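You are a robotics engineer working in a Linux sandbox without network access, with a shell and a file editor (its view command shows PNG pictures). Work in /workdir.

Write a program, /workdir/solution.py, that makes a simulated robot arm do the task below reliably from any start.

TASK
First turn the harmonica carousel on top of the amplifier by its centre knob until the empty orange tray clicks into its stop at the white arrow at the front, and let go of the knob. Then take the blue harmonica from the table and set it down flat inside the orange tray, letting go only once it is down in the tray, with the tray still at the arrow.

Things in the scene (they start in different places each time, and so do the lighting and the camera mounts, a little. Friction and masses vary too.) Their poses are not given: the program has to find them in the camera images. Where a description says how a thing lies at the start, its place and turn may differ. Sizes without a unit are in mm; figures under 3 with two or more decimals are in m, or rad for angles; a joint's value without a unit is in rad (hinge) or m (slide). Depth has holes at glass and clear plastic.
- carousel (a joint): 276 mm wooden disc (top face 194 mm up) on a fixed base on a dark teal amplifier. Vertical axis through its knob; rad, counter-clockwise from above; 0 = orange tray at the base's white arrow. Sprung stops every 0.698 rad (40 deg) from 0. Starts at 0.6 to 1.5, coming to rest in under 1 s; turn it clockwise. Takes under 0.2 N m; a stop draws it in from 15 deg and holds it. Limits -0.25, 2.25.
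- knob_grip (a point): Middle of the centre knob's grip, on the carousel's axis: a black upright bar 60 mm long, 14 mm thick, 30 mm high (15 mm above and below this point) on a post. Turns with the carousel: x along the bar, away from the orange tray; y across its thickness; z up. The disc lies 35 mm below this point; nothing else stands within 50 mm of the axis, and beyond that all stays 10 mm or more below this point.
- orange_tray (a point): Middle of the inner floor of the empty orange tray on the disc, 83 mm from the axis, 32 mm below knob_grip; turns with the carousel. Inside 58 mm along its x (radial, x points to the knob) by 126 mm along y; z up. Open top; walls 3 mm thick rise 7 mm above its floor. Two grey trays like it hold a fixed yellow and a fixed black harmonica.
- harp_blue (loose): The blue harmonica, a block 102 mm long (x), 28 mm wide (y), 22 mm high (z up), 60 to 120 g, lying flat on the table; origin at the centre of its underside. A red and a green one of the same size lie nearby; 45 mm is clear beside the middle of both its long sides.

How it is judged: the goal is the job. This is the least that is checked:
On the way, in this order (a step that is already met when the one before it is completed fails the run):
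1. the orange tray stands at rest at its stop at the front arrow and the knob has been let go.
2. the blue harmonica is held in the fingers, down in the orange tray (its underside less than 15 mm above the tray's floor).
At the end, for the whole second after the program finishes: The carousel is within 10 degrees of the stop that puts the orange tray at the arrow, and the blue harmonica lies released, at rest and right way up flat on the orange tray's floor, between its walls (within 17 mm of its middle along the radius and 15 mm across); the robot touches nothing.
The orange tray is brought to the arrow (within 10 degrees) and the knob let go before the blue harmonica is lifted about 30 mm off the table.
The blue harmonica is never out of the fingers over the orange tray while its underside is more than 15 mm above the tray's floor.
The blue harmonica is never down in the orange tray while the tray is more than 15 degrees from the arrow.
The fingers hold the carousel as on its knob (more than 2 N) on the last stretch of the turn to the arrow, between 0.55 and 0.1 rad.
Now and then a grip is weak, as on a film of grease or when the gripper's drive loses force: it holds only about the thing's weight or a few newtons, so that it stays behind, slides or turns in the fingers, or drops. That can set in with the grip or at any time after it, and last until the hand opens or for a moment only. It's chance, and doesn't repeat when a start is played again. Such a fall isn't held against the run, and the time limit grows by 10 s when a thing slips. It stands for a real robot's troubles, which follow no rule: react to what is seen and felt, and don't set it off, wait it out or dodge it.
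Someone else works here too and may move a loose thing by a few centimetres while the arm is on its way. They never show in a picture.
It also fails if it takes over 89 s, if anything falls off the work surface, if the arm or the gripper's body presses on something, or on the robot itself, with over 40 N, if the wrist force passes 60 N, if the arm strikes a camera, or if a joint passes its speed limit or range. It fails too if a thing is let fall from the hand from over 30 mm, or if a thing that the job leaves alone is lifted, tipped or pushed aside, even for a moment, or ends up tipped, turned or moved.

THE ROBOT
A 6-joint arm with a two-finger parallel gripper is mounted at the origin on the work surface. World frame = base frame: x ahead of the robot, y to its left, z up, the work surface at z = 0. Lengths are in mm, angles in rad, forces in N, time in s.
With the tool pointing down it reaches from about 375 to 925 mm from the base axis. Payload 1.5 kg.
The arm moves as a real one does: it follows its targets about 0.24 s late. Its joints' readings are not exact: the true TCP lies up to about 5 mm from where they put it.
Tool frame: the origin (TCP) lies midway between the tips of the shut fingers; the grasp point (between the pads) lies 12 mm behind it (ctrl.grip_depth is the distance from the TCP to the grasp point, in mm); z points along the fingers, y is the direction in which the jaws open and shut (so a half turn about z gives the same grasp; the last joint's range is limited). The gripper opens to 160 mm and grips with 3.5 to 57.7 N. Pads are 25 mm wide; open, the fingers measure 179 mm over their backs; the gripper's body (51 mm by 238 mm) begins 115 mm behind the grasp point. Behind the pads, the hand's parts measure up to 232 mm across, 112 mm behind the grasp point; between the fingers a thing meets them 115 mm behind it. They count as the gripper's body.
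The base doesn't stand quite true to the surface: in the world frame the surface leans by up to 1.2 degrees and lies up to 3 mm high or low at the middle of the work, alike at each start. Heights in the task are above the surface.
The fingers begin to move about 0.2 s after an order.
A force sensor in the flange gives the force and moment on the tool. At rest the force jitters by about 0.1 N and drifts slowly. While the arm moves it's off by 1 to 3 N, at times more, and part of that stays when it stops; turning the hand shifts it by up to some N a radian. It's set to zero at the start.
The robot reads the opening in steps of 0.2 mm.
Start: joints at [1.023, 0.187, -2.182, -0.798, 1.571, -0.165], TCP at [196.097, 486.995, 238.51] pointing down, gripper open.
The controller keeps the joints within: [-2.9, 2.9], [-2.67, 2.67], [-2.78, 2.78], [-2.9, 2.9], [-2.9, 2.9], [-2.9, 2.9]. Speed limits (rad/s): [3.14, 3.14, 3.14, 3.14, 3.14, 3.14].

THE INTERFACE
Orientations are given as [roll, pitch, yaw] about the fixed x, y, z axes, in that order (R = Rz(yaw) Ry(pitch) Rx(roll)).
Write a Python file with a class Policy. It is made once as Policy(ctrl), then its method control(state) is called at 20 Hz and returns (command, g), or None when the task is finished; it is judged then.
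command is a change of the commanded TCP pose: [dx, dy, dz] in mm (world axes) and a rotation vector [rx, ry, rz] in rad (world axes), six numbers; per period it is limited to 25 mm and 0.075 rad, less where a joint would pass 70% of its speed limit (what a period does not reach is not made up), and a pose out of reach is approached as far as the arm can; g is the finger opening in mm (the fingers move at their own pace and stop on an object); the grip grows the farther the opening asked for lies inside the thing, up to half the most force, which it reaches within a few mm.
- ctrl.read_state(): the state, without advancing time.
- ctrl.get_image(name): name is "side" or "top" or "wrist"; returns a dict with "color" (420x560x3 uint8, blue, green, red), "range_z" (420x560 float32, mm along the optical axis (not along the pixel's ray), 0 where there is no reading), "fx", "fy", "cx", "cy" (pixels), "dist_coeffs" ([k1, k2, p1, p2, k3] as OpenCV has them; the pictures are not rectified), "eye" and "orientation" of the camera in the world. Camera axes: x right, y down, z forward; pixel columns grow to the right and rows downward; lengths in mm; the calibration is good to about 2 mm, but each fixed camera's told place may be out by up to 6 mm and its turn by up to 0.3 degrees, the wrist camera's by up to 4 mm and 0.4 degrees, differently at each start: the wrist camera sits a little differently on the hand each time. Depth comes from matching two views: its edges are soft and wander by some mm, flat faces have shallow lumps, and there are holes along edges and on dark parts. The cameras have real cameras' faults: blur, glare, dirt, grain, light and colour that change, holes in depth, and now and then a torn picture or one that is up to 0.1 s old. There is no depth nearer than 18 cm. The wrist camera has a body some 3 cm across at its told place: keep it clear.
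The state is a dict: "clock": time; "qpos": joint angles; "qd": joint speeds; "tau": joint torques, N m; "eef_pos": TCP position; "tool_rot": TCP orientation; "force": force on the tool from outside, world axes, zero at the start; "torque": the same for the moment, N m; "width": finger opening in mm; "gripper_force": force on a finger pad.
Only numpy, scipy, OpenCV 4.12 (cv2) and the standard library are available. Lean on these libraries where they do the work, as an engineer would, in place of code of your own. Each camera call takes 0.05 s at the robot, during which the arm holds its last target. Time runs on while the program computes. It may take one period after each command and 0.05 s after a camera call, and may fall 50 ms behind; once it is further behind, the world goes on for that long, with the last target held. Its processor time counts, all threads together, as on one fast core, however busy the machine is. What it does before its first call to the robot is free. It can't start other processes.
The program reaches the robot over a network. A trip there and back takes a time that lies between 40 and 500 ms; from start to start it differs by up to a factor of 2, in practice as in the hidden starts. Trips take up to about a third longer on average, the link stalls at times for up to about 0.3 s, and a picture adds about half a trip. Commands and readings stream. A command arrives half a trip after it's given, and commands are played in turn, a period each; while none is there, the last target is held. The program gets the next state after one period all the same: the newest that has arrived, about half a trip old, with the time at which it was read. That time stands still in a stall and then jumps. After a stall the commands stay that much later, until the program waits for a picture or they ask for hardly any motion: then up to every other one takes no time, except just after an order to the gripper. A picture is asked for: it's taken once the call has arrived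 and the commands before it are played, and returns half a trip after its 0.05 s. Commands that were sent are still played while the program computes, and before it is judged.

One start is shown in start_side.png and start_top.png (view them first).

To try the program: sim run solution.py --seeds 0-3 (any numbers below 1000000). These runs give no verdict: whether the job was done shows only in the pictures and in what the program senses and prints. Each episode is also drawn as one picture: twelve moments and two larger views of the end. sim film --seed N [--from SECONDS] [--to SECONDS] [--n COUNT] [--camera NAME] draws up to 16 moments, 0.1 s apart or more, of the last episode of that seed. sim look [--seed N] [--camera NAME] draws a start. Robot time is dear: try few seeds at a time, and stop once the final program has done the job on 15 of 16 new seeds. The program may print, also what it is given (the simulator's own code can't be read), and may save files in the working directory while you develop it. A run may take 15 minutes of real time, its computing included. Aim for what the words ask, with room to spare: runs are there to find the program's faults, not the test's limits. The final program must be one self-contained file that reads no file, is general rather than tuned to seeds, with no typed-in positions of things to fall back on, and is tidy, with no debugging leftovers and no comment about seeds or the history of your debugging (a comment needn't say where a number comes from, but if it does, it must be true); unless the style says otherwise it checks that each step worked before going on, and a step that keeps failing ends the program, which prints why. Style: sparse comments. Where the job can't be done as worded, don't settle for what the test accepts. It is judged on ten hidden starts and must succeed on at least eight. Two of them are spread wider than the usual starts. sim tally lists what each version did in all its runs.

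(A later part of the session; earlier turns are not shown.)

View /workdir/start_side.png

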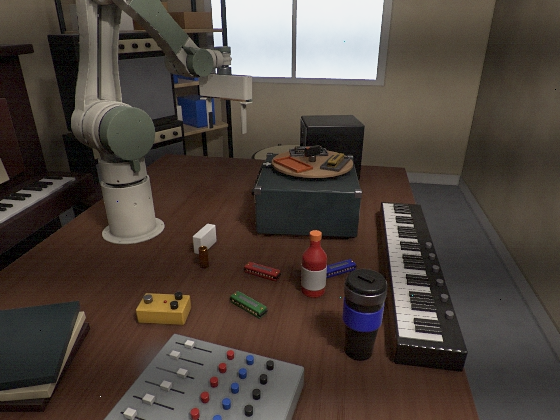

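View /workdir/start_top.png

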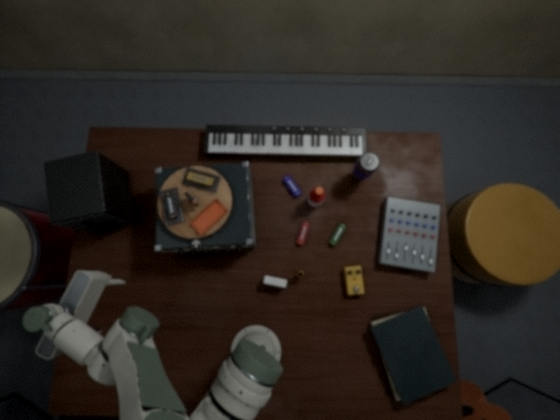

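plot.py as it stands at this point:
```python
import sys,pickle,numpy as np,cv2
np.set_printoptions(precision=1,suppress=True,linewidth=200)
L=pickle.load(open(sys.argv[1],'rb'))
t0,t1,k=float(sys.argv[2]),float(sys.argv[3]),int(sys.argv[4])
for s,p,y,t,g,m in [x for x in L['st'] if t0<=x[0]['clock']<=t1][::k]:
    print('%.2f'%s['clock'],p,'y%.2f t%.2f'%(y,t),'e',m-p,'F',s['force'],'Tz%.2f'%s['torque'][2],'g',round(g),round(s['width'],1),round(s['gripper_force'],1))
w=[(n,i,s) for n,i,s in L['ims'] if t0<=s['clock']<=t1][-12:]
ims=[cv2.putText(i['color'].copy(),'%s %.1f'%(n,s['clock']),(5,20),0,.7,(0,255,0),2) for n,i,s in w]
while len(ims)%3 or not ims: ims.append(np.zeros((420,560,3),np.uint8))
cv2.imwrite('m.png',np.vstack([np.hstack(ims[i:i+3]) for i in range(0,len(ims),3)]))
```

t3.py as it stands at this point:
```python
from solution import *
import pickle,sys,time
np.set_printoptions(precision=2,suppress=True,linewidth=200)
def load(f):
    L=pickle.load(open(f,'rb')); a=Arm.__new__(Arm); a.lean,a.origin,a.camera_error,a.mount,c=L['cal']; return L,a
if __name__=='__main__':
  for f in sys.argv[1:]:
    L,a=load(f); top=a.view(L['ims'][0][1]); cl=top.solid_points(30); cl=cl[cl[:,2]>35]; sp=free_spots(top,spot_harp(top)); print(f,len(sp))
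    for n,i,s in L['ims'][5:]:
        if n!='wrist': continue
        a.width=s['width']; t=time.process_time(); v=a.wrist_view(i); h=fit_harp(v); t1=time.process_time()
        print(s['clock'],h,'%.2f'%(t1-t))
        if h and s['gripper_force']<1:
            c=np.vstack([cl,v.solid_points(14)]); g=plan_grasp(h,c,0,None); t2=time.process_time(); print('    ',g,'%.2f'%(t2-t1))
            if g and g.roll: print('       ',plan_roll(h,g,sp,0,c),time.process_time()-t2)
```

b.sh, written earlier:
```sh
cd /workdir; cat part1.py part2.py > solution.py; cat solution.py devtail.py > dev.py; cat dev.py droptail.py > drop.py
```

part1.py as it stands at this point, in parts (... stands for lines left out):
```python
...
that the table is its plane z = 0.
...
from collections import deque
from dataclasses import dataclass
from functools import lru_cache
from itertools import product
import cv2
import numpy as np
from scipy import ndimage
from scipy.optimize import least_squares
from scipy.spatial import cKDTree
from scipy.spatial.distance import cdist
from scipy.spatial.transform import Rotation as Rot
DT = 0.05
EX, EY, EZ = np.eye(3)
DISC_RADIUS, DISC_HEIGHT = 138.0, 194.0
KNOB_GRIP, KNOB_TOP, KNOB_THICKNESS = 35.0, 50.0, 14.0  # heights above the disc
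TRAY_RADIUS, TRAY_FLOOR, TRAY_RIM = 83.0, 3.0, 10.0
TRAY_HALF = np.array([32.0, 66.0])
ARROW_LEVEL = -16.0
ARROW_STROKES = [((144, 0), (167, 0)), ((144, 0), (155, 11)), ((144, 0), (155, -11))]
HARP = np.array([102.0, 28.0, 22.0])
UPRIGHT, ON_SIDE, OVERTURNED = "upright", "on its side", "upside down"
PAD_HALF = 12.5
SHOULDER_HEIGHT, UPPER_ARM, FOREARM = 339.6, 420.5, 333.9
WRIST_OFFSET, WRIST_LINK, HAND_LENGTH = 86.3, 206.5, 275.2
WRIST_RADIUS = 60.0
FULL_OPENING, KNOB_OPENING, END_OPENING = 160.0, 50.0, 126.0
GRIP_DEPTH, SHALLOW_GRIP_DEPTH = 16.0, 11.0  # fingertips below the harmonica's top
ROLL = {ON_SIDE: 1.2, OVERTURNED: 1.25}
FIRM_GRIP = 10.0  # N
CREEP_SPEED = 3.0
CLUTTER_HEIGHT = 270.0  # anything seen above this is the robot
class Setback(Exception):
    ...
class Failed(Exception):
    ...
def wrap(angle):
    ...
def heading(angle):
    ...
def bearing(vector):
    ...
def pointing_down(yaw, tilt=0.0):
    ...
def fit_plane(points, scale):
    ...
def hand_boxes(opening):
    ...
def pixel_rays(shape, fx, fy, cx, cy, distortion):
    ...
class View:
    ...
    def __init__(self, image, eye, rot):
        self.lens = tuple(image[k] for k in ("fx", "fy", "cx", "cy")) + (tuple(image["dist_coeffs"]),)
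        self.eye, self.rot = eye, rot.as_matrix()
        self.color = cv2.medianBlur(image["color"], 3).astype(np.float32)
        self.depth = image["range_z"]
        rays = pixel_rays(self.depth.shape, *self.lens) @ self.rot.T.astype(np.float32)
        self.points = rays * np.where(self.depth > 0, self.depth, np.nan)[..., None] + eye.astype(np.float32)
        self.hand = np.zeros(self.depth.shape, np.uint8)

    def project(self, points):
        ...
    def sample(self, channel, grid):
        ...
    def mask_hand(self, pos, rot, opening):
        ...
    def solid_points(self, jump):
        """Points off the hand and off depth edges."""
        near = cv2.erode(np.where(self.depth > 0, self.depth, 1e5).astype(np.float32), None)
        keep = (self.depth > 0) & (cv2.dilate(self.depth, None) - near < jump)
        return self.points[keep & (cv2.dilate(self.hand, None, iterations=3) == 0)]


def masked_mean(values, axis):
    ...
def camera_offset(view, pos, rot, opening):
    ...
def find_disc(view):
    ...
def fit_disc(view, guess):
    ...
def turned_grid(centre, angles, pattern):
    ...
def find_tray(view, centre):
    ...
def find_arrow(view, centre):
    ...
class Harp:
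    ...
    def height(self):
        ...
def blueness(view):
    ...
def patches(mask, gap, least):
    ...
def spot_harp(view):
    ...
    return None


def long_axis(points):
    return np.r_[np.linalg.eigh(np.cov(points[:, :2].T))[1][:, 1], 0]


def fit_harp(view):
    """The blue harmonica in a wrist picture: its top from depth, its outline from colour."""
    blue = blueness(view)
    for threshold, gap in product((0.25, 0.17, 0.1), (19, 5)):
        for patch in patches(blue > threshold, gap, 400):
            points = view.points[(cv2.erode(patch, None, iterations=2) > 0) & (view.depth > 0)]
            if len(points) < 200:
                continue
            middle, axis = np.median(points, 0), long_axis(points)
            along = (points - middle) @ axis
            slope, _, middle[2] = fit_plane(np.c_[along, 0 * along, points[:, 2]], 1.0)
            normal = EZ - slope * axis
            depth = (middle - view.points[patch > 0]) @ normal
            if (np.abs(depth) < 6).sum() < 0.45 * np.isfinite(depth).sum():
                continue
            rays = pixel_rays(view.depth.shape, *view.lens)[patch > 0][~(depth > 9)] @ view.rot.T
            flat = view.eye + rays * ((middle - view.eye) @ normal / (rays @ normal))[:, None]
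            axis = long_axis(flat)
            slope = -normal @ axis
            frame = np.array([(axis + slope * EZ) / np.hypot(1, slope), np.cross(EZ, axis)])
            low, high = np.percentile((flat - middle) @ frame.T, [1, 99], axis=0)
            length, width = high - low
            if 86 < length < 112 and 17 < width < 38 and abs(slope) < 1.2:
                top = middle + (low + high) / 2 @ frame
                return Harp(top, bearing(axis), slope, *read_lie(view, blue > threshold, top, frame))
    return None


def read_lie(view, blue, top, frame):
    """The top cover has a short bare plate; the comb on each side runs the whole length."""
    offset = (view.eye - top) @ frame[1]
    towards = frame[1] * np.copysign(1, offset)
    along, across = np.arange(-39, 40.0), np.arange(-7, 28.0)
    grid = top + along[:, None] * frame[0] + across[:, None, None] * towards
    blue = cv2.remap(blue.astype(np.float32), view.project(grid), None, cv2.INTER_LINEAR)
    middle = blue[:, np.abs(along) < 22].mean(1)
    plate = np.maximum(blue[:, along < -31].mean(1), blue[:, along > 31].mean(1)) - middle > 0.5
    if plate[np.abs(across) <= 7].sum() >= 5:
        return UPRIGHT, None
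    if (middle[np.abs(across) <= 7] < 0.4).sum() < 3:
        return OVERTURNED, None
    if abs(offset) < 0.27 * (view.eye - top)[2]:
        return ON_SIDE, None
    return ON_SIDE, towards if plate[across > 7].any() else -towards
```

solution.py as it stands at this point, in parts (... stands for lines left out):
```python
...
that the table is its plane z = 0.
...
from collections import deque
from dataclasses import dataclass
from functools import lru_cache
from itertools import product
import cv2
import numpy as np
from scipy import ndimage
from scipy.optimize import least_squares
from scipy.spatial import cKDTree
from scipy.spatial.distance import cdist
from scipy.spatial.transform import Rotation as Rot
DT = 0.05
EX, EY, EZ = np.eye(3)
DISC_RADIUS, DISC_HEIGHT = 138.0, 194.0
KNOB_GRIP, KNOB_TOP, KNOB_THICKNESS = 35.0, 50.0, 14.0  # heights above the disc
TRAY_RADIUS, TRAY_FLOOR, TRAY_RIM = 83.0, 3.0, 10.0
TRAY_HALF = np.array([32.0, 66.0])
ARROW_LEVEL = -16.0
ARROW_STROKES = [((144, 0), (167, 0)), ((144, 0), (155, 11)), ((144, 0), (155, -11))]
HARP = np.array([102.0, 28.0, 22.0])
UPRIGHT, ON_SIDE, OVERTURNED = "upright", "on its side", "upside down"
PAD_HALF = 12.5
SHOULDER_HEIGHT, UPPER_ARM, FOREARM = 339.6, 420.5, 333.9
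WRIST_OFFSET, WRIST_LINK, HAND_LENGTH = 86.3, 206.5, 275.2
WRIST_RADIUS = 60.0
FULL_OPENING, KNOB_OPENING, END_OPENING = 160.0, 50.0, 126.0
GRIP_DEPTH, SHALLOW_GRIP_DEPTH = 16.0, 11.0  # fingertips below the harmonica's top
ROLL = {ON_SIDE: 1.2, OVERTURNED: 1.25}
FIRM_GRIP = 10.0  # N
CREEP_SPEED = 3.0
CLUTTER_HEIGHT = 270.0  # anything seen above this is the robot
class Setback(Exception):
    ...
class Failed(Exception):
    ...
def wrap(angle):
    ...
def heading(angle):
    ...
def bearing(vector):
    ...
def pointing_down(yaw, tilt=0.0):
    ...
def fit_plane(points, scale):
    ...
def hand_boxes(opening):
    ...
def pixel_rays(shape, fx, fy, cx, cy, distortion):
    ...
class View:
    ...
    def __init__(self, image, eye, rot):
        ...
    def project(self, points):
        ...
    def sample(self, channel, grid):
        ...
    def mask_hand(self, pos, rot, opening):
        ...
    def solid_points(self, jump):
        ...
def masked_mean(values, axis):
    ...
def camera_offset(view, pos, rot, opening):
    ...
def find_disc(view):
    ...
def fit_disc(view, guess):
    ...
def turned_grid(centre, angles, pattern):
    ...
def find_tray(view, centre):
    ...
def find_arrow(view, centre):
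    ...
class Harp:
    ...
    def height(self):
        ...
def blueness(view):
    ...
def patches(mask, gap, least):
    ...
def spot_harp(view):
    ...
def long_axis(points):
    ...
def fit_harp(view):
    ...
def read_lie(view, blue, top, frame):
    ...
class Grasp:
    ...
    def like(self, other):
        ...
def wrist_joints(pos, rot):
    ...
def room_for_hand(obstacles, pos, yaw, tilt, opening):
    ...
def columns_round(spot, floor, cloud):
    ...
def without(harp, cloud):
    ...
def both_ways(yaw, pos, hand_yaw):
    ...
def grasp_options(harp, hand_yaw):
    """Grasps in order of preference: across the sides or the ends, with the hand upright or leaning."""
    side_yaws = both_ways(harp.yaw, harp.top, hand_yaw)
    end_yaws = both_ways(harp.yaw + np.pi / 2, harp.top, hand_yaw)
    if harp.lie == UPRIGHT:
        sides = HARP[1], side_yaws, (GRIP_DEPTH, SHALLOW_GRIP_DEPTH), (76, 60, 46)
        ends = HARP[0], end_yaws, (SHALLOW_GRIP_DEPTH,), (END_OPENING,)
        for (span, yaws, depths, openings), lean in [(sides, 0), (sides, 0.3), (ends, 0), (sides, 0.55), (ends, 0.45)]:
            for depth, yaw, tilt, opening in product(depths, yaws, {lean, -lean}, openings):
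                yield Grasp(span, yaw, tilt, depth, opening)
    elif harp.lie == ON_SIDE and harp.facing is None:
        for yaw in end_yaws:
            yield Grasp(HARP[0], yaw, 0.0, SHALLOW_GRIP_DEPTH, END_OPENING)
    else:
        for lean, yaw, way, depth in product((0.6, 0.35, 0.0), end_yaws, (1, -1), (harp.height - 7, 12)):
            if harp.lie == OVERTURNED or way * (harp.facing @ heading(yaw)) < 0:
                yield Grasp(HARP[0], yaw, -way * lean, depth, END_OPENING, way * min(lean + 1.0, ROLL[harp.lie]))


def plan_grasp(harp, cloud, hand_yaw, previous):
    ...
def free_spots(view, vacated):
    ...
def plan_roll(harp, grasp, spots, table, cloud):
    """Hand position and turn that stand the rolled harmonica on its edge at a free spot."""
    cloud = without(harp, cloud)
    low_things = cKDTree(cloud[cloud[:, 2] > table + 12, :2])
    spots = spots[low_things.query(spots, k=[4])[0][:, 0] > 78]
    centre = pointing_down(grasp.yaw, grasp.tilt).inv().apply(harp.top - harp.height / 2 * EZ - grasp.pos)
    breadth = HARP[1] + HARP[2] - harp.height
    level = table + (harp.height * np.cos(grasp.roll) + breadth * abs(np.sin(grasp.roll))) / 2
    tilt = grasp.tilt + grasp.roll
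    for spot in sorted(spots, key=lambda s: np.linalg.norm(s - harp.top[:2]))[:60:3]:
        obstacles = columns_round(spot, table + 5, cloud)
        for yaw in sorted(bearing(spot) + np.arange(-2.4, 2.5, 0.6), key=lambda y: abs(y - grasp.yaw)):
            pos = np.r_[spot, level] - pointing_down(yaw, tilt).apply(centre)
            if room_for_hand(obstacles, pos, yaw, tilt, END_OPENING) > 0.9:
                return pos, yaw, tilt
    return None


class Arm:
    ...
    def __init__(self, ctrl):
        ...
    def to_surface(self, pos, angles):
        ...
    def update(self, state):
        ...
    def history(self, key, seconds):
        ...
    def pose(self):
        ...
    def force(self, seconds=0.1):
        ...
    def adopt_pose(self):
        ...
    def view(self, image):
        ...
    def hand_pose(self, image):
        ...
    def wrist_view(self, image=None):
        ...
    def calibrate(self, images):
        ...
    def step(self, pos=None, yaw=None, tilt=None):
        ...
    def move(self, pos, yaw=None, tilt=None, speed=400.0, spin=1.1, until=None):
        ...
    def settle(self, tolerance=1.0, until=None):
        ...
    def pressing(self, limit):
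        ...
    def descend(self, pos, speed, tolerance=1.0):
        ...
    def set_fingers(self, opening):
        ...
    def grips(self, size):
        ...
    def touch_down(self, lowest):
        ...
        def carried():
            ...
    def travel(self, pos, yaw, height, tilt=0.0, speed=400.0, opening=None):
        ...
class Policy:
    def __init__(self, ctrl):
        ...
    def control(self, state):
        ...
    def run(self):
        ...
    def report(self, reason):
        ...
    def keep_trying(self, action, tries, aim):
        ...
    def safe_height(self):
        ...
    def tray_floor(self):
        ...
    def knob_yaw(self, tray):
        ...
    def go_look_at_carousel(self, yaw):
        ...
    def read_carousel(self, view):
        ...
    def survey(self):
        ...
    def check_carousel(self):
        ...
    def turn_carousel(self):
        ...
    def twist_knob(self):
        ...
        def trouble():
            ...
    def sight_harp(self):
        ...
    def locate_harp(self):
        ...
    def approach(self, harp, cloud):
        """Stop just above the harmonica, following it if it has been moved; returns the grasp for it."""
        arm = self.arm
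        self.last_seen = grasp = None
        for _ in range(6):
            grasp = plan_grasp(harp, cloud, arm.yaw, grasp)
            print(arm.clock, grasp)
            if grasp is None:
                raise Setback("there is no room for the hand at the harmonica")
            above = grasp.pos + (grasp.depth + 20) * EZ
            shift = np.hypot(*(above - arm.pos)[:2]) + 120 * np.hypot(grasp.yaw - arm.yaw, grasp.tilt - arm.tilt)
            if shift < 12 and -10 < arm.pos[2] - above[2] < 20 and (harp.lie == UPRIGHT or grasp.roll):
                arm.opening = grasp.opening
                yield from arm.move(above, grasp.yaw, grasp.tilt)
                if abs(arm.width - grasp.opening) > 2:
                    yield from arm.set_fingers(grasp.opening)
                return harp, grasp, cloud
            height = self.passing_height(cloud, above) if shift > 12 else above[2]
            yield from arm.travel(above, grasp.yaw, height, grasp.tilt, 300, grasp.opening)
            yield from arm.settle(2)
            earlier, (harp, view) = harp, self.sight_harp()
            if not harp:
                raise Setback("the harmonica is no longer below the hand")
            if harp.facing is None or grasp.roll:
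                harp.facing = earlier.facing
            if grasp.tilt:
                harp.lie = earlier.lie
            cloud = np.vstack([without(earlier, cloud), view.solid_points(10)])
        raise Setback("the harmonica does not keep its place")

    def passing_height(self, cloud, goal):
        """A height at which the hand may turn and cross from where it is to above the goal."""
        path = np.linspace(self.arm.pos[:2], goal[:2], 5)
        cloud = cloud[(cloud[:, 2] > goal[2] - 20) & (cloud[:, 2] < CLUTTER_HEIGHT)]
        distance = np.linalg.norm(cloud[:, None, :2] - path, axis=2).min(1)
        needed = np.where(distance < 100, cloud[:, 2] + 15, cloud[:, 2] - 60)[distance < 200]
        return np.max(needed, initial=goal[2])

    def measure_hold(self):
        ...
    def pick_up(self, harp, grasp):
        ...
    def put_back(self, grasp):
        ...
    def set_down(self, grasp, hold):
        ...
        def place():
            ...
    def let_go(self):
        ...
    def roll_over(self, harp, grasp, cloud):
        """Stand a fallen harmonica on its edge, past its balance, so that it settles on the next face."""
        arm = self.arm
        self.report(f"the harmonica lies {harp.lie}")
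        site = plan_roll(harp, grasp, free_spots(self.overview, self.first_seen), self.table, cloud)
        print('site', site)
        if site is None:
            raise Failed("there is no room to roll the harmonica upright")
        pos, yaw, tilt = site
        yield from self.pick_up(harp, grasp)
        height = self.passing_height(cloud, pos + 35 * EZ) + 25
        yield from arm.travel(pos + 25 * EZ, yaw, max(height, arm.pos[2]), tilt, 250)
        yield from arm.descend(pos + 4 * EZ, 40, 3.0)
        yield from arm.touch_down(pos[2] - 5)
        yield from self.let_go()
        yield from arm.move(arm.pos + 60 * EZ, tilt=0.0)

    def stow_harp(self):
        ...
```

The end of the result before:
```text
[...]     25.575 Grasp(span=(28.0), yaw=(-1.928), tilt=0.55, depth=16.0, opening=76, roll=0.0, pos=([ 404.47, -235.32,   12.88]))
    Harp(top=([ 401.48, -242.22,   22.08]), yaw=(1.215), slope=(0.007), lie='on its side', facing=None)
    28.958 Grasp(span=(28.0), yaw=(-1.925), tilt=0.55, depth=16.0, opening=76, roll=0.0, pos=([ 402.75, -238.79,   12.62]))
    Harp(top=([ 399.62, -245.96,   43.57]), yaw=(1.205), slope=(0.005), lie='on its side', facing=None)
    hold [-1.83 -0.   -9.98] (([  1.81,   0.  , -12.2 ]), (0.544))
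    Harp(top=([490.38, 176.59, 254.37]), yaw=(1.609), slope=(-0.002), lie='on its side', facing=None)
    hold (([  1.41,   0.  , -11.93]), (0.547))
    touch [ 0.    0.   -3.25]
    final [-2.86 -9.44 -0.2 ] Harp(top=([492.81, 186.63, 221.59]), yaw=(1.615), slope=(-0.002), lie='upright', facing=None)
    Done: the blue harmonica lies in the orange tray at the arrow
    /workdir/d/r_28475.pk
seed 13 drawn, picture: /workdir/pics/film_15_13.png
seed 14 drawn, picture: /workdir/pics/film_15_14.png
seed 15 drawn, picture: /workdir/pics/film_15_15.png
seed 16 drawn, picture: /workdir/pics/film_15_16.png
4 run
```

```bash
cd /workdir; python3 plot.py d/r_30807.pk 38 48 8; python3 plot.py d/r_30807.pk 31 61 1000 >/dev/null; cp m.png m2.png;  python3 plot.py d/r_28475.pk 24 48 1000; ls -lt d | head -6; sim film --seed 14 --from 29 --to 62 --n 16 --camera wrist; sim film --seed 13 --from 40 --to 48 --n 8 --camera side
```

View /workdir/m2.png

View /workdir/m.png

```text
38.04 [523.3  85.1 217. ] y-1.26 t0.60 e [-0.3  0.8  5.7] F [ 4.6 -0.6 -0.2] Tz-0.12 g 126 126.0 0.0
38.44 [523.3  85.1 198.7] y-1.26 t0.60 e [ 0.3 -0.  18.1] F [ 5.2 -1.   0.2] Tz-0.12 g 126 126.0 0.0
38.84 [523.3  85.1 183.5] y-1.26 t0.60 e [ 0.  -0.  15.5] F [ 5.2 -1.1 -0.1] Tz-0.11 g 126 126.0 0.0
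39.24 [523.3  85.1 181.9] y-1.26 t0.60 e [-0.  -0.   2.5] F [ 4.3 -1.3  0.2] Tz-0.11 g 126 126.0 0.0
39.64 [523.3  85.1 181.9] y-1.26 t0.60 e [ 0.2 -0.   0.3] F [ 4.8 -0.7  0.3] Tz-0.11 g 88 126.0 0.0
40.04 [523.3  85.1 181.9] y-1.26 t0.60 e [0. 0. 0.] F [ 4.6 -1.  -0.2] Tz-0.12 g 88 107.2 0.0
40.44 [523.3  85.1 194.7] y-1.26 t0.60 e [  0.1   0.  -12.8] F [ 5.1 -0.7  0.1] Tz-0.13 g 88 101.7 28.8
40.97 [523.3  85.1 218.4] y-1.26 t0.60 e [  0.7  -0.3 -17.5] F [ 5.4 -1.  -1. ] Tz-0.13 g 88 101.7 28.8
41.37 [523.3  85.1 259.7] y-1.26 t0.60 e [ -0.4  -0.1 -40.3] F [ 5.2 -1.4 -1.9] Tz-0.13 g 88 101.7 28.8
41.77 [522.6  80.5 259.7] y-1.17 t0.54 e [ 1.4  3.9 -2.7] F [ 5.  -1.  -1.5] Tz-0.11 g 88 101.7 28.8
42.17 [520.8  68.3 259.7] y-0.94 t0.39 e [ 1.6 11.9 -0.6] F [ 4.6  0.1 -1.7] Tz-0.13 g 88 101.7 28.8
42.57 [518.2  51.4 259.7] y-0.61 t0.18 e [ 2.9 17.6  0. ] F [ 5.2  0.9 -0.4] Tz-0.13 g 88 101.7 28.8
42.97 [515.3  32.4 259.7] y-0.25 t-0.06 e [ 3.7 20.6  0.2] F [ 4.2  1.9 -0.3] Tz-0.11 g 88 101.7 28.8
43.37 [512.5  14.1 259.7] y0.10 t-0.29 e [ 4.8 21.5  0.4] F [ 1.5  2.6 -1. ] Tz-0.07 g 88 101.7 28.8
43.77 [510.3  -0.8 259.7] y0.39 t-0.48 e [ 5.1 17.6  0.9] F [ 0.9  1.8 -1.7] Tz-0.04 g 88 101.9 11.1
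44.17 [508.9  -9.6 259.7] y0.56 t-0.58 e [ 3.9 10.1  0.9] F [ 0.1  0.9 -0.8] Tz-0.03 g 88 101.7 28.8
44.56 [508.8 -10.8 246.5] y0.58 t-0.60 e [ 2.8  1.3 14.9] F [-0.7  0.  -2.1] Tz-0.03 g 88 101.7 28.8
44.97 [508.8 -10.8 166.5] y0.58 t-0.60 e [ 2.3 -0.3 80.1] F [-1.1  0.2 -2.1] Tz-0.03 g 88 101.7 28.9
45.37 [508.8 -10.8  73.4] y0.58 t-0.60 e [ 3.7 -1.3 94.4] F [-0.9  1.  -1.3] Tz-0.02 g 88 101.7 28.9
45.77 [508.8 -10.8  35.9] y0.58 t-0.60 e [ 2.7 -0.9 39.2] F [-0.  -0.4 -2. ] Tz-0.02 g 88 101.7 28.9
46.17 [508.8 -10.8  23.7] y0.58 t-0.60 e [ 1.  -0.  13.2] F [-0.2  0.3 -1.5] Tz-0.03 g 88 101.7 28.8
46.57 [508.8 -10.8  15.1] y0.58 t-0.60 e [ 0.3 -0.2  9.1] F [-0.6  0.9 -1.6] Tz-0.02 g 88 101.7 28.8
46.97 [508.8 -10.8  21.8] y0.58 t-0.60 e [ 1.8  1.1 -2.7] F [-3.2 -1.1 10.4] Tz0.12 g 88 101.7 28.9
47.37 [508.8 -10.8  44. ] y0.58 t-0.60 e [ -0.2  -0.4 -22.4] F [-1.1  0.4 -2.7] Tz-0.02 g 102 101.7 28.9
47.77 [508.8 -10.8  61.1] y0.58 t-0.60 e [ -0.1  -0.1 -16.6] F [-0.9  0.5 -2.3] Tz-0.03 g 102 101.9 8.8
24.07 [ 404.3 -238.9   29.2] y-1.94 t0.00 e [-0.1  0.1 -1.5] F [-0.3  5.2 -1. ] Tz-0.06 g 14 28.0 28.8
total 247956
-rw-r--r-- 1 agent agent 36994232 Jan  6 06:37 r_30807.pk
-rw-r--r-- 1 agent agent 21953848 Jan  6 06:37 r_28475.pk
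-rw-r--r-- 1 agent agent 21934230 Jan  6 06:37 r_28122.pk
-rw-r--r-- 1 agent agent 22061182 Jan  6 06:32 r_29354.pk
-rw-r--r-- 1 agent agent 21993982 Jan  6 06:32 r_31054.pk
picture: /workdir/pics/part_1_14.png
picture: /workdir/pics/part_2_13.png
```

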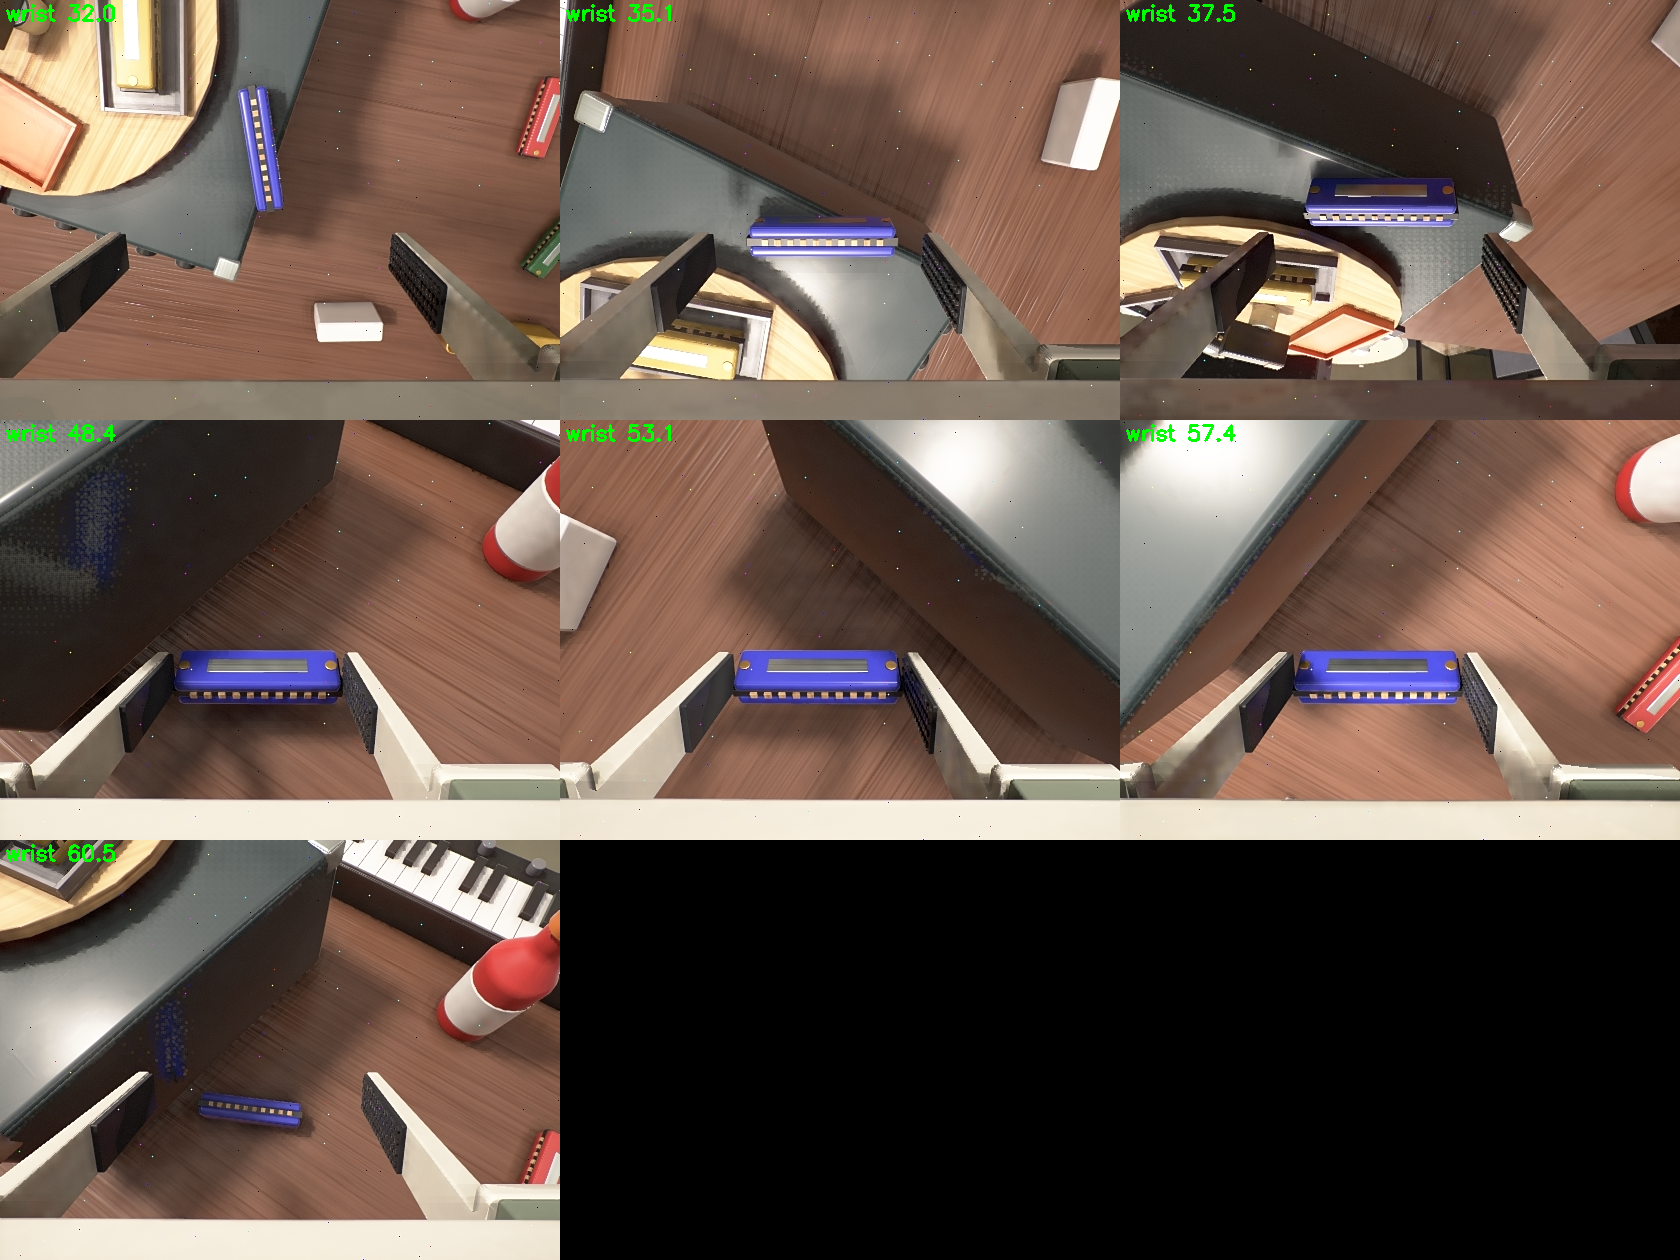

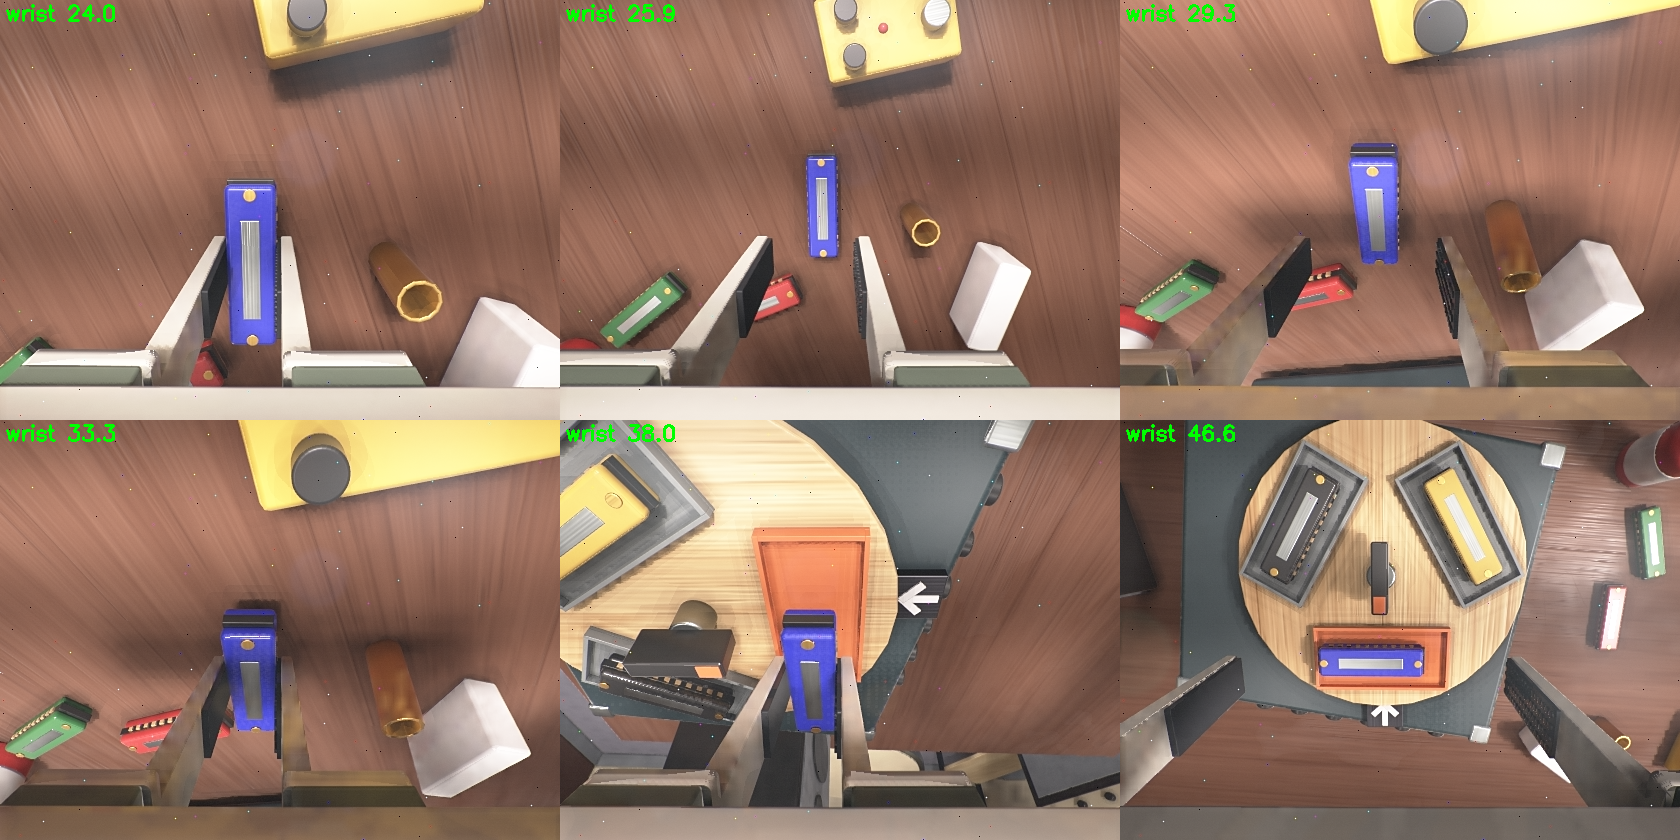

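View /workdir/pics/part_1_14.png

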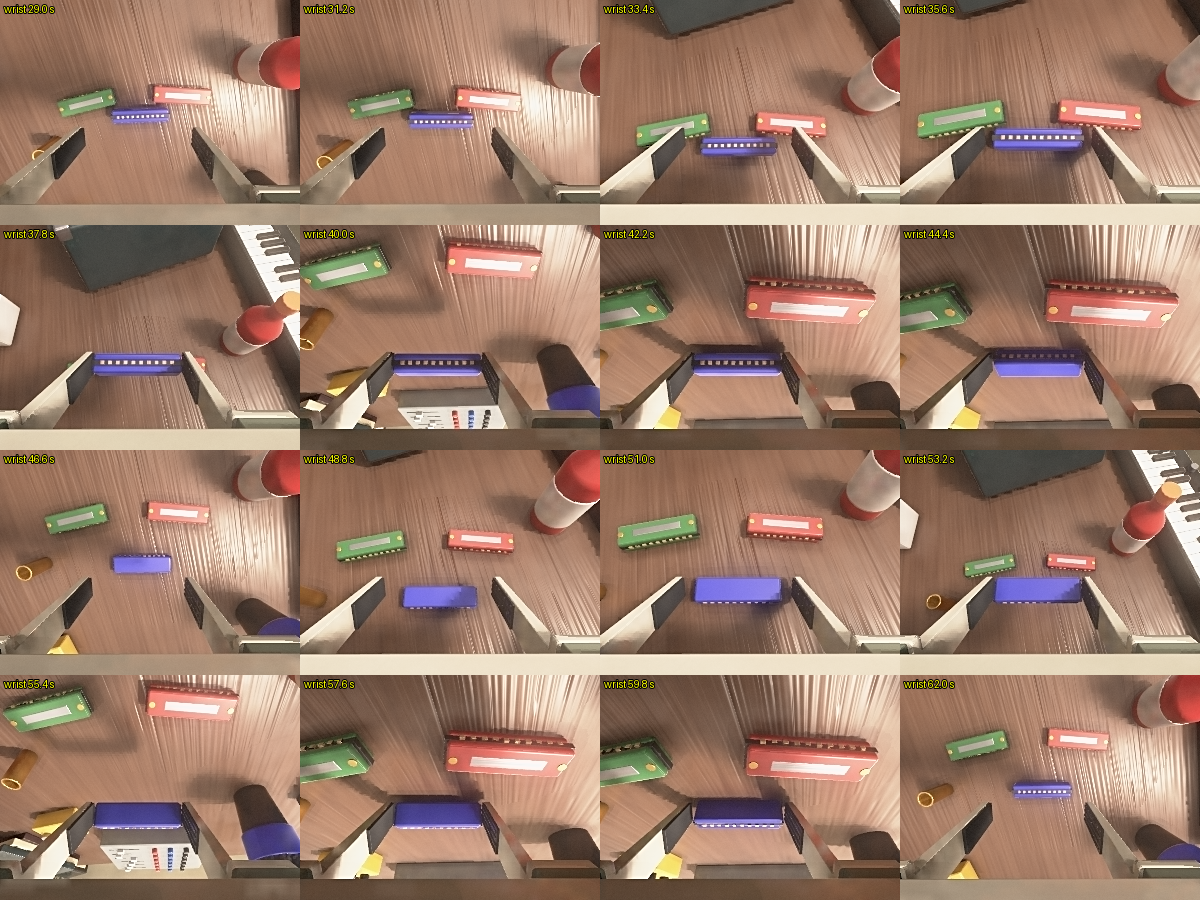

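```bash
cd /workdir; python3 - <<'E'
s=open('part1.py').read()
a=s.index("def fit_harp(")
s=s[:a]+'''def fit_harp(view):
    """The blue harmonica in a wrist picture."""
    blue = blueness(view)
    depth = cv2.medianBlur(view.depth, 5)
    for threshold, gap in product((0.25, 0.17, 0.1), (19, 5)):
        for patch in patches(blue > threshold, gap, 400):
            rays = pixel_rays(depth.shape, *view.lens)[patch > 0] @ view.rot.T
            block = fit_block(view.eye, rays, depth[patch > 0])
            if block:
                top, frame = block
                slope = frame[0, 2] / np.hypot(*frame[0, :2])
                return Harp(top, bearing(frame[0]), slope, *read_lie(view, blue, top, frame))
    return None


def fit_block(eye, rays, depth):
    """Middle and axes of the top of a block of the harmonica's size that fills these rays, or None."""
    seen = depth > 0
    if seen.sum() < 300:
        return None
    points = eye + rays * depth[:, None]
    middle, axis = np.median(points[seen], 0), long_axis(points[seen])
    along = (points - middle) @ axis
    face = seen
    for _ in range(3):
        slope, _, level = fit_plane(np.c_[along, 0 * along, points[:, 2]][face], 1.0)
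        rise = points[:, 2] - level - slope * along
        face = seen & (np.abs(rise - np.percentile(rise[seen], 85)) < 3.5)
        if face.sum() < 0.25 * seen.sum():
            return None
    if abs(slope) > 1.2 or np.percentile(rise[seen], 8) < -36:
        return None
    middle[2], normal = level, EZ - slope * axis

    # Side faces stretch the outline towards the camera, soft depth edges stretch the points away from it.
    outline = eye + rays * ((middle - eye) @ normal / (rays @ normal))[:, None]
    points[~seen] = outline[~seen]
    axis = long_axis(outline[face | ~seen])
    slope = -normal @ axis
    frame = np.array([(axis + slope * EZ) / np.hypot(1, slope), np.cross(EZ, axis)])
    lows, highs = np.percentile((np.array([outline, points]) - middle) @ frame.T, [1.5, 98.5], axis=1)
    low, high = lows.max(0), highs.min(0)
    length, width = high - low
    if DEBUG: print('   size %.1f %.1f' % (length, width))
    return (middle + (low + high) / 2 @ frame, frame) if 85 < length < 110 and 16 < width < 36 else None


def read_lie(view, blue, top, frame):
    """The top has a short bare plate, each side a bare comb of full length; the underside is all blue."""
    along = np.arange(-39, 40.0)

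    def middle_and_flank(line):
        grid = line[:, None] + along[:, None] * frame[0]
        values = cv2.remap(blue, view.project(grid), None, cv2.INTER_LINEAR)
        return values[:, np.abs(along) < 22].mean(1), np.maximum(values[:, :8].mean(1), values[:, -8:].mean(1))

    middle, flank = middle_and_flank(top + np.arange(-9, 10.0)[:, None] * frame[1])
    bare = (middle < 0.5 * middle.max())[3:-3]
    if (bare & (flank > 0.65 * middle.max())[3:-3]).sum() >= 5:
        return UPRIGHT, None
    if bare.sum() < 3:
        return OVERTURNED, None

    offset = (view.eye - top) @ frame[1]
    towards, slant = frame[1] * np.copysign(1, offset), abs(offset) / (view.eye - top)[2]
    middle, flank = np.mean(middle_and_flank(top + HARP[2] / 2 * towards - np.arange(11, 18.0)[:, None] * EZ), 1)
    if DEBUG: print('   face %.2f %.2f %.2f' % (slant, middle, flank))
    if slant < 0.42:
        return ON_SIDE, None
    return ON_SIDE, -towards if middle > max(0.12, 0.65 * flank) else towards


DEBUG = False
'''
s=s.replace('''        return self.points[keep & (cv2.dilate(self.hand, None, iterations=3) == 0)]
''','''        points = self.points[keep & (cv2.dilate(self.hand, None, iterations=3) == 0)]
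        if self.hand_pose:
            pos, rot = self.hand_pose
            points = points[(rot.inv().apply(points - pos) > (30, np.inf, 12)).any(1)]
        return points
''').replace('''        self.hand = np.zeros(self.depth.shape, np.uint8)
''','''        self.hand, self.hand_pose = np.zeros(self.depth.shape, np.uint8), None
''').replace("points = points[(rot.inv().apply(points - pos) > (30, np.inf, 12)).any(1)]","local = rot.inv().apply(points - pos)\n            points = points[(np.abs(local[:, :2]) > (30, 110)).any(1) | (local[:, 2] > 12)]")
open('part1.py','w').write(s)

s=open('part2.py').read()
s=s.replace('''        for yaw in end_yaws:
            yield Grasp(HARP[0], yaw, 0.0, SHALLOW_GRIP_DEPTH, END_OPENING)
''','''        for tilt, yaw in product((0.35, 0.15), end_yaws):
            yield Grasp(HARP[0], yaw, tilt, 0.0, END_OPENING)  # only to look at its side
''')
s=s.replace('''    for spot in sorted(spots, key=lambda s: np.linalg.norm(s - harp.top[:2]))[:60:3]:
''','''    crowding = np.maximum(0, 180 - cKDTree(cloud[cloud[:, 2] > table + 100, :2]).query(spots)[0])
    for spot in spots[np.argsort(np.linalg.norm(spots - harp.top[:2], axis=1) + 4 * crowding)[:60:3]]:
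''')
s=s.replace('''        yield from arm.travel(pos + 25 * EZ, yaw, max(height, arm.pos[2]), tilt, 250)
        yield from arm.descend(pos + 4 * EZ, 40, 3.0)
        yield from arm.touch_down(pos[2] - 5)
        yield from self.let_go()
        yield from arm.move(arm.pos + 60 * EZ, tilt=0.0)
''','''        yield from arm.travel(pos + 18 * EZ, yaw, max(height, arm.pos[2]), tilt, 300)
        yield from arm.move(pos + 3 * EZ, speed=25, until=arm.pressing(8))
        yield from arm.settle(2.5)
        yield from self.let_go()
        yield from arm.move(arm.pos + 15 * EZ, tilt=0.2)
''')
s=s.replace("self.passing_height(cloud, pos + 35 * EZ) + 25","self.passing_height(without(harp, cloud), pos + 25 * EZ) + 15")
s=s.replace("height = self.passing_height(cloud, above) if","height = self.passing_height(without(harp, cloud), above) if")
s=s.replace('''        needed = np.where(distance < 100, cloud[:, 2] + 15, cloud[:, 2] - 60)[distance < 200]
''','''        needed = np.where(distance < 100, cloud[:, 2] + 15, cloud[:, 2] - 60)[distance < 220]
''')
open('part2.py','w').write(s)
E
sh b.sh
cat > t4.py <<'E'
import solution,sys
from t3 import *
solution.DEBUG=True
for f in sys.argv[1:]:
    L,a=load(f); print(f)
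    for n,i,s in L['ims'][5:]:
        if n!='wrist': continue
        a.width=s['width']; v=a.wrist_view(i); h=fit_harp(v)
        print('%.1f'%s['clock'],h and (h.top,round(h.yaw%np.pi,3),round(h.slope,3),h.lie,h.facing),h and s['gripper_force']>1 and v.hand_pose[1].inv().apply(h.top-v.hand_pose[0]))
E
OPENBLAS_NUM_THREADS=1 python3 t4.py d/r_30807.pk d/r_28069.pk d/r_28475.pk d/r_28122.pk| sed 's/np.float64//g; s/array//g' | awk '/^   /{printf "%s",$0;next}{print " | " $0}'
```

```text
 | d/r_30807.pk
   size 94.3 27.9 | 18.8 (([ 517.76, -196.5 ,   21.3 ]), (2.313), (-0.004), 'upright', None) False
   size 93.6 27.0 | 20.7 (([ 518.18, -196.29,   19.99]), (2.32), (-0.003), 'upright', None) False
   size 93.2 27.4 | 24.5 (([ 517.77, -196.63,   41.22]), (2.323), (-0.002), 'upright', None) [  0.01   0.39 -15.8 ]
   size 34.4 21.6   size 34.4 21.6   size 35.9 21.9   size 35.9 21.9   size 44.0 22.2   size 44.0 22.2 | 29.2 None None
   size 32.6 20.3   size 32.6 20.3   size 34.4 20.4   size 34.4 20.4   size 45.1 21.4   size 45.1 21.4 | 29.6 None None
   size 94.3 23.0   face 0.06 0.28 0.38 | 32.0 (([525.29,  86.43, 197.  ]), (0.311), (0.001), 'on its side', None) False
   size 93.6 21.8   face 0.36 -0.17 0.38 | 35.1 (([524.45,  85.34, 196.57]), (0.303), (0.006), 'on its side', None) False
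   size 92.3 21.9   face 1.19 -0.49 0.48 | 37.5 (([523.25,  85.77, 196.12]), (0.306), (0.01), 'on its side', ([ 0.3 , -0.95,  0.  ])) False
   size 92.6 29.0 | 48.4 (([507.05, -12.04,  66.8 ]), (2.149), (-0.001), 'upright', None) [ 1.92  0.07 -6.4 ]
   size 99.1 29.7   face 0.09 0.51 0.57 | 53.1 (([510.9 ,  -9.56,  98.92]), (0.572), (-0.005), 'on its side', None) [ 0.92  4.29 -8.79]
   size 92.1 25.2 | 57.4 (([510.32, -11.01, 125.87]), (2.14), (-0.005), 'upside down', None) [-2.15  0.39 -9.65]
   size 93.8 21.5   face 0.17 -0.04 0.05 | 60.5 (([517.42,   9.98,  24.79]), (2.022), (0.003), 'on its side', None) False
   size 93.5 21.5   face 0.16 0.04 0.04 | 61.8 (([517.59,  10.2 ,  24.96]), (2.015), (0.005), 'on its side', None) False
   size 92.7 21.5   face 0.15 0.07 0.09 | 62.8 (([517.84,   9.99,  25.15]), (2.014), (0.004), 'on its side', None) False
   size 92.6 21.7   face 0.14 0.10 0.13 | 63.9 (([517.92,  10.1 ,  25.37]), (2.013), (0.006), 'on its side', None) False
 | d/r_28069.pk
   size 94.1 28.5 | 19.0 (([514.66, -96.42,  17.6 ]), (0.055), (0.0), 'upright', None) False
   size 93.7 27.3 | 21.5 (([516.35, -94.41,  15.69]), (0.065), (-0.002), 'upright', None) False
   size 93.6 26.8 | 26.4 (([514.8 , -95.46,  16.39]), (0.069), (0.001), 'upright', None) False
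   size 93.1 27.5 | 30.9 (([516.21, -94.48,  15.65]), (0.058), (-0.001), 'upright', None) False
   size 92.9 26.8 | 35.4 (([515.57, -93.14,  16.33]), (0.068), (-0.008), 'upright', None) False
   size 98.7 26.3 | 39.0 (([513.19, -92.84,  37.55]), (0.063), (-0.008), 'upright', None) [ -0.71  -2.06 -10.79]
   size 103.0 25.9 | 43.1 (([479.7 , 276.36, 248.47]), (1.071), (0.009), 'upright', None) [ -0.49   0.13 -10.84]
   size 92.6 25.7 | 53.2 (([482.78, 275.09, 215.18]), (1.079), (-0.003), 'upright', None) False
 | d/r_28475.pk
   size 94.3 28.4 | 16.9 (([ 404.69, -237.6 ,   22.64]), (1.197), (-0.004), 'upright', None) False
   size 94.2 27.6 | 20.1 (([ 404.3 , -238.21,   21.97]), (1.208), (0.003), 'upright', None) False
   size 94.0 27.2 | 24.0 (([ 404.4 , -238.42,   43.37]), (1.201), (0.004), 'upright', None) [ -0.41  -0.04 -15.91]
   size 95.0 27.9 | 25.9 (([ 403.39, -238.66,   22.28]), (1.218), (0.001), 'upright', None) False
   size 94.7 26.7 | 29.3 (([ 402.4 , -240.12,   22.11]), (1.219), (0.005), 'upright', None) False
   size 106.0 26.6   face 0.12 0.50 0.52 | 33.3 (([ 399.6 , -246.18,   43.57]), (1.206), (0.005), 'on its side', None) [  1.99   0.25 -12.31]
   size 108.0 26.7   face 0.12 0.54 0.52 | 38.0 (([490.39, 176.77, 254.39]), (1.61), (-0.002), 'on its side', None) [  1.25   0.2  -11.86]
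   size 94.7 25.5 | 46.6 (([492.01, 186.95, 221.49]), (1.606), (-0.002), 'upright', None) False
 | d/r_28122.pk
   size 95.4 29.2 | 17.0 (([ 539.22, -183.51,   22.83]), (3.042), (0.001), 'upright', None) False
   size 94.2 27.8 | 19.3 (([ 542.47, -184.05,   21.44]), (3.039), (0.003), 'upright', None) False
   size 92.7 36.3   size 92.9 27.5 | 23.5 (([ 543.04, -183.96,   42.72]), (3.036), (0.006), 'upright', None) [  0.27  -0.06 -15.77]
   size 93.2 27.2 | 28.7 (([500.47, 232.35, 222.44]), (1.059), (-0.081), 'upright', None) False
   size 93.2 27.0 | 30.5 (([501.05, 232.34, 222.2 ]), (1.049), (-0.079), 'upright', None) False
   size 93.4 27.2 | 34.8 (([501.06, 232.32, 243.25]), (1.054), (-0.082), 'upright', None) [  0.04   0.13 -10.75]
   size 93.2 26.9 | 37.1 (([498.5 , 249.76, 252.2 ]), (1.196), (0.0), 'upright', None) [  0.05   0.08 -10.73]
   size 91.9 25.8 | 45.5 (([499.68, 248.81, 219.28]), (1.191), (0.002), 'upright', None) False
```

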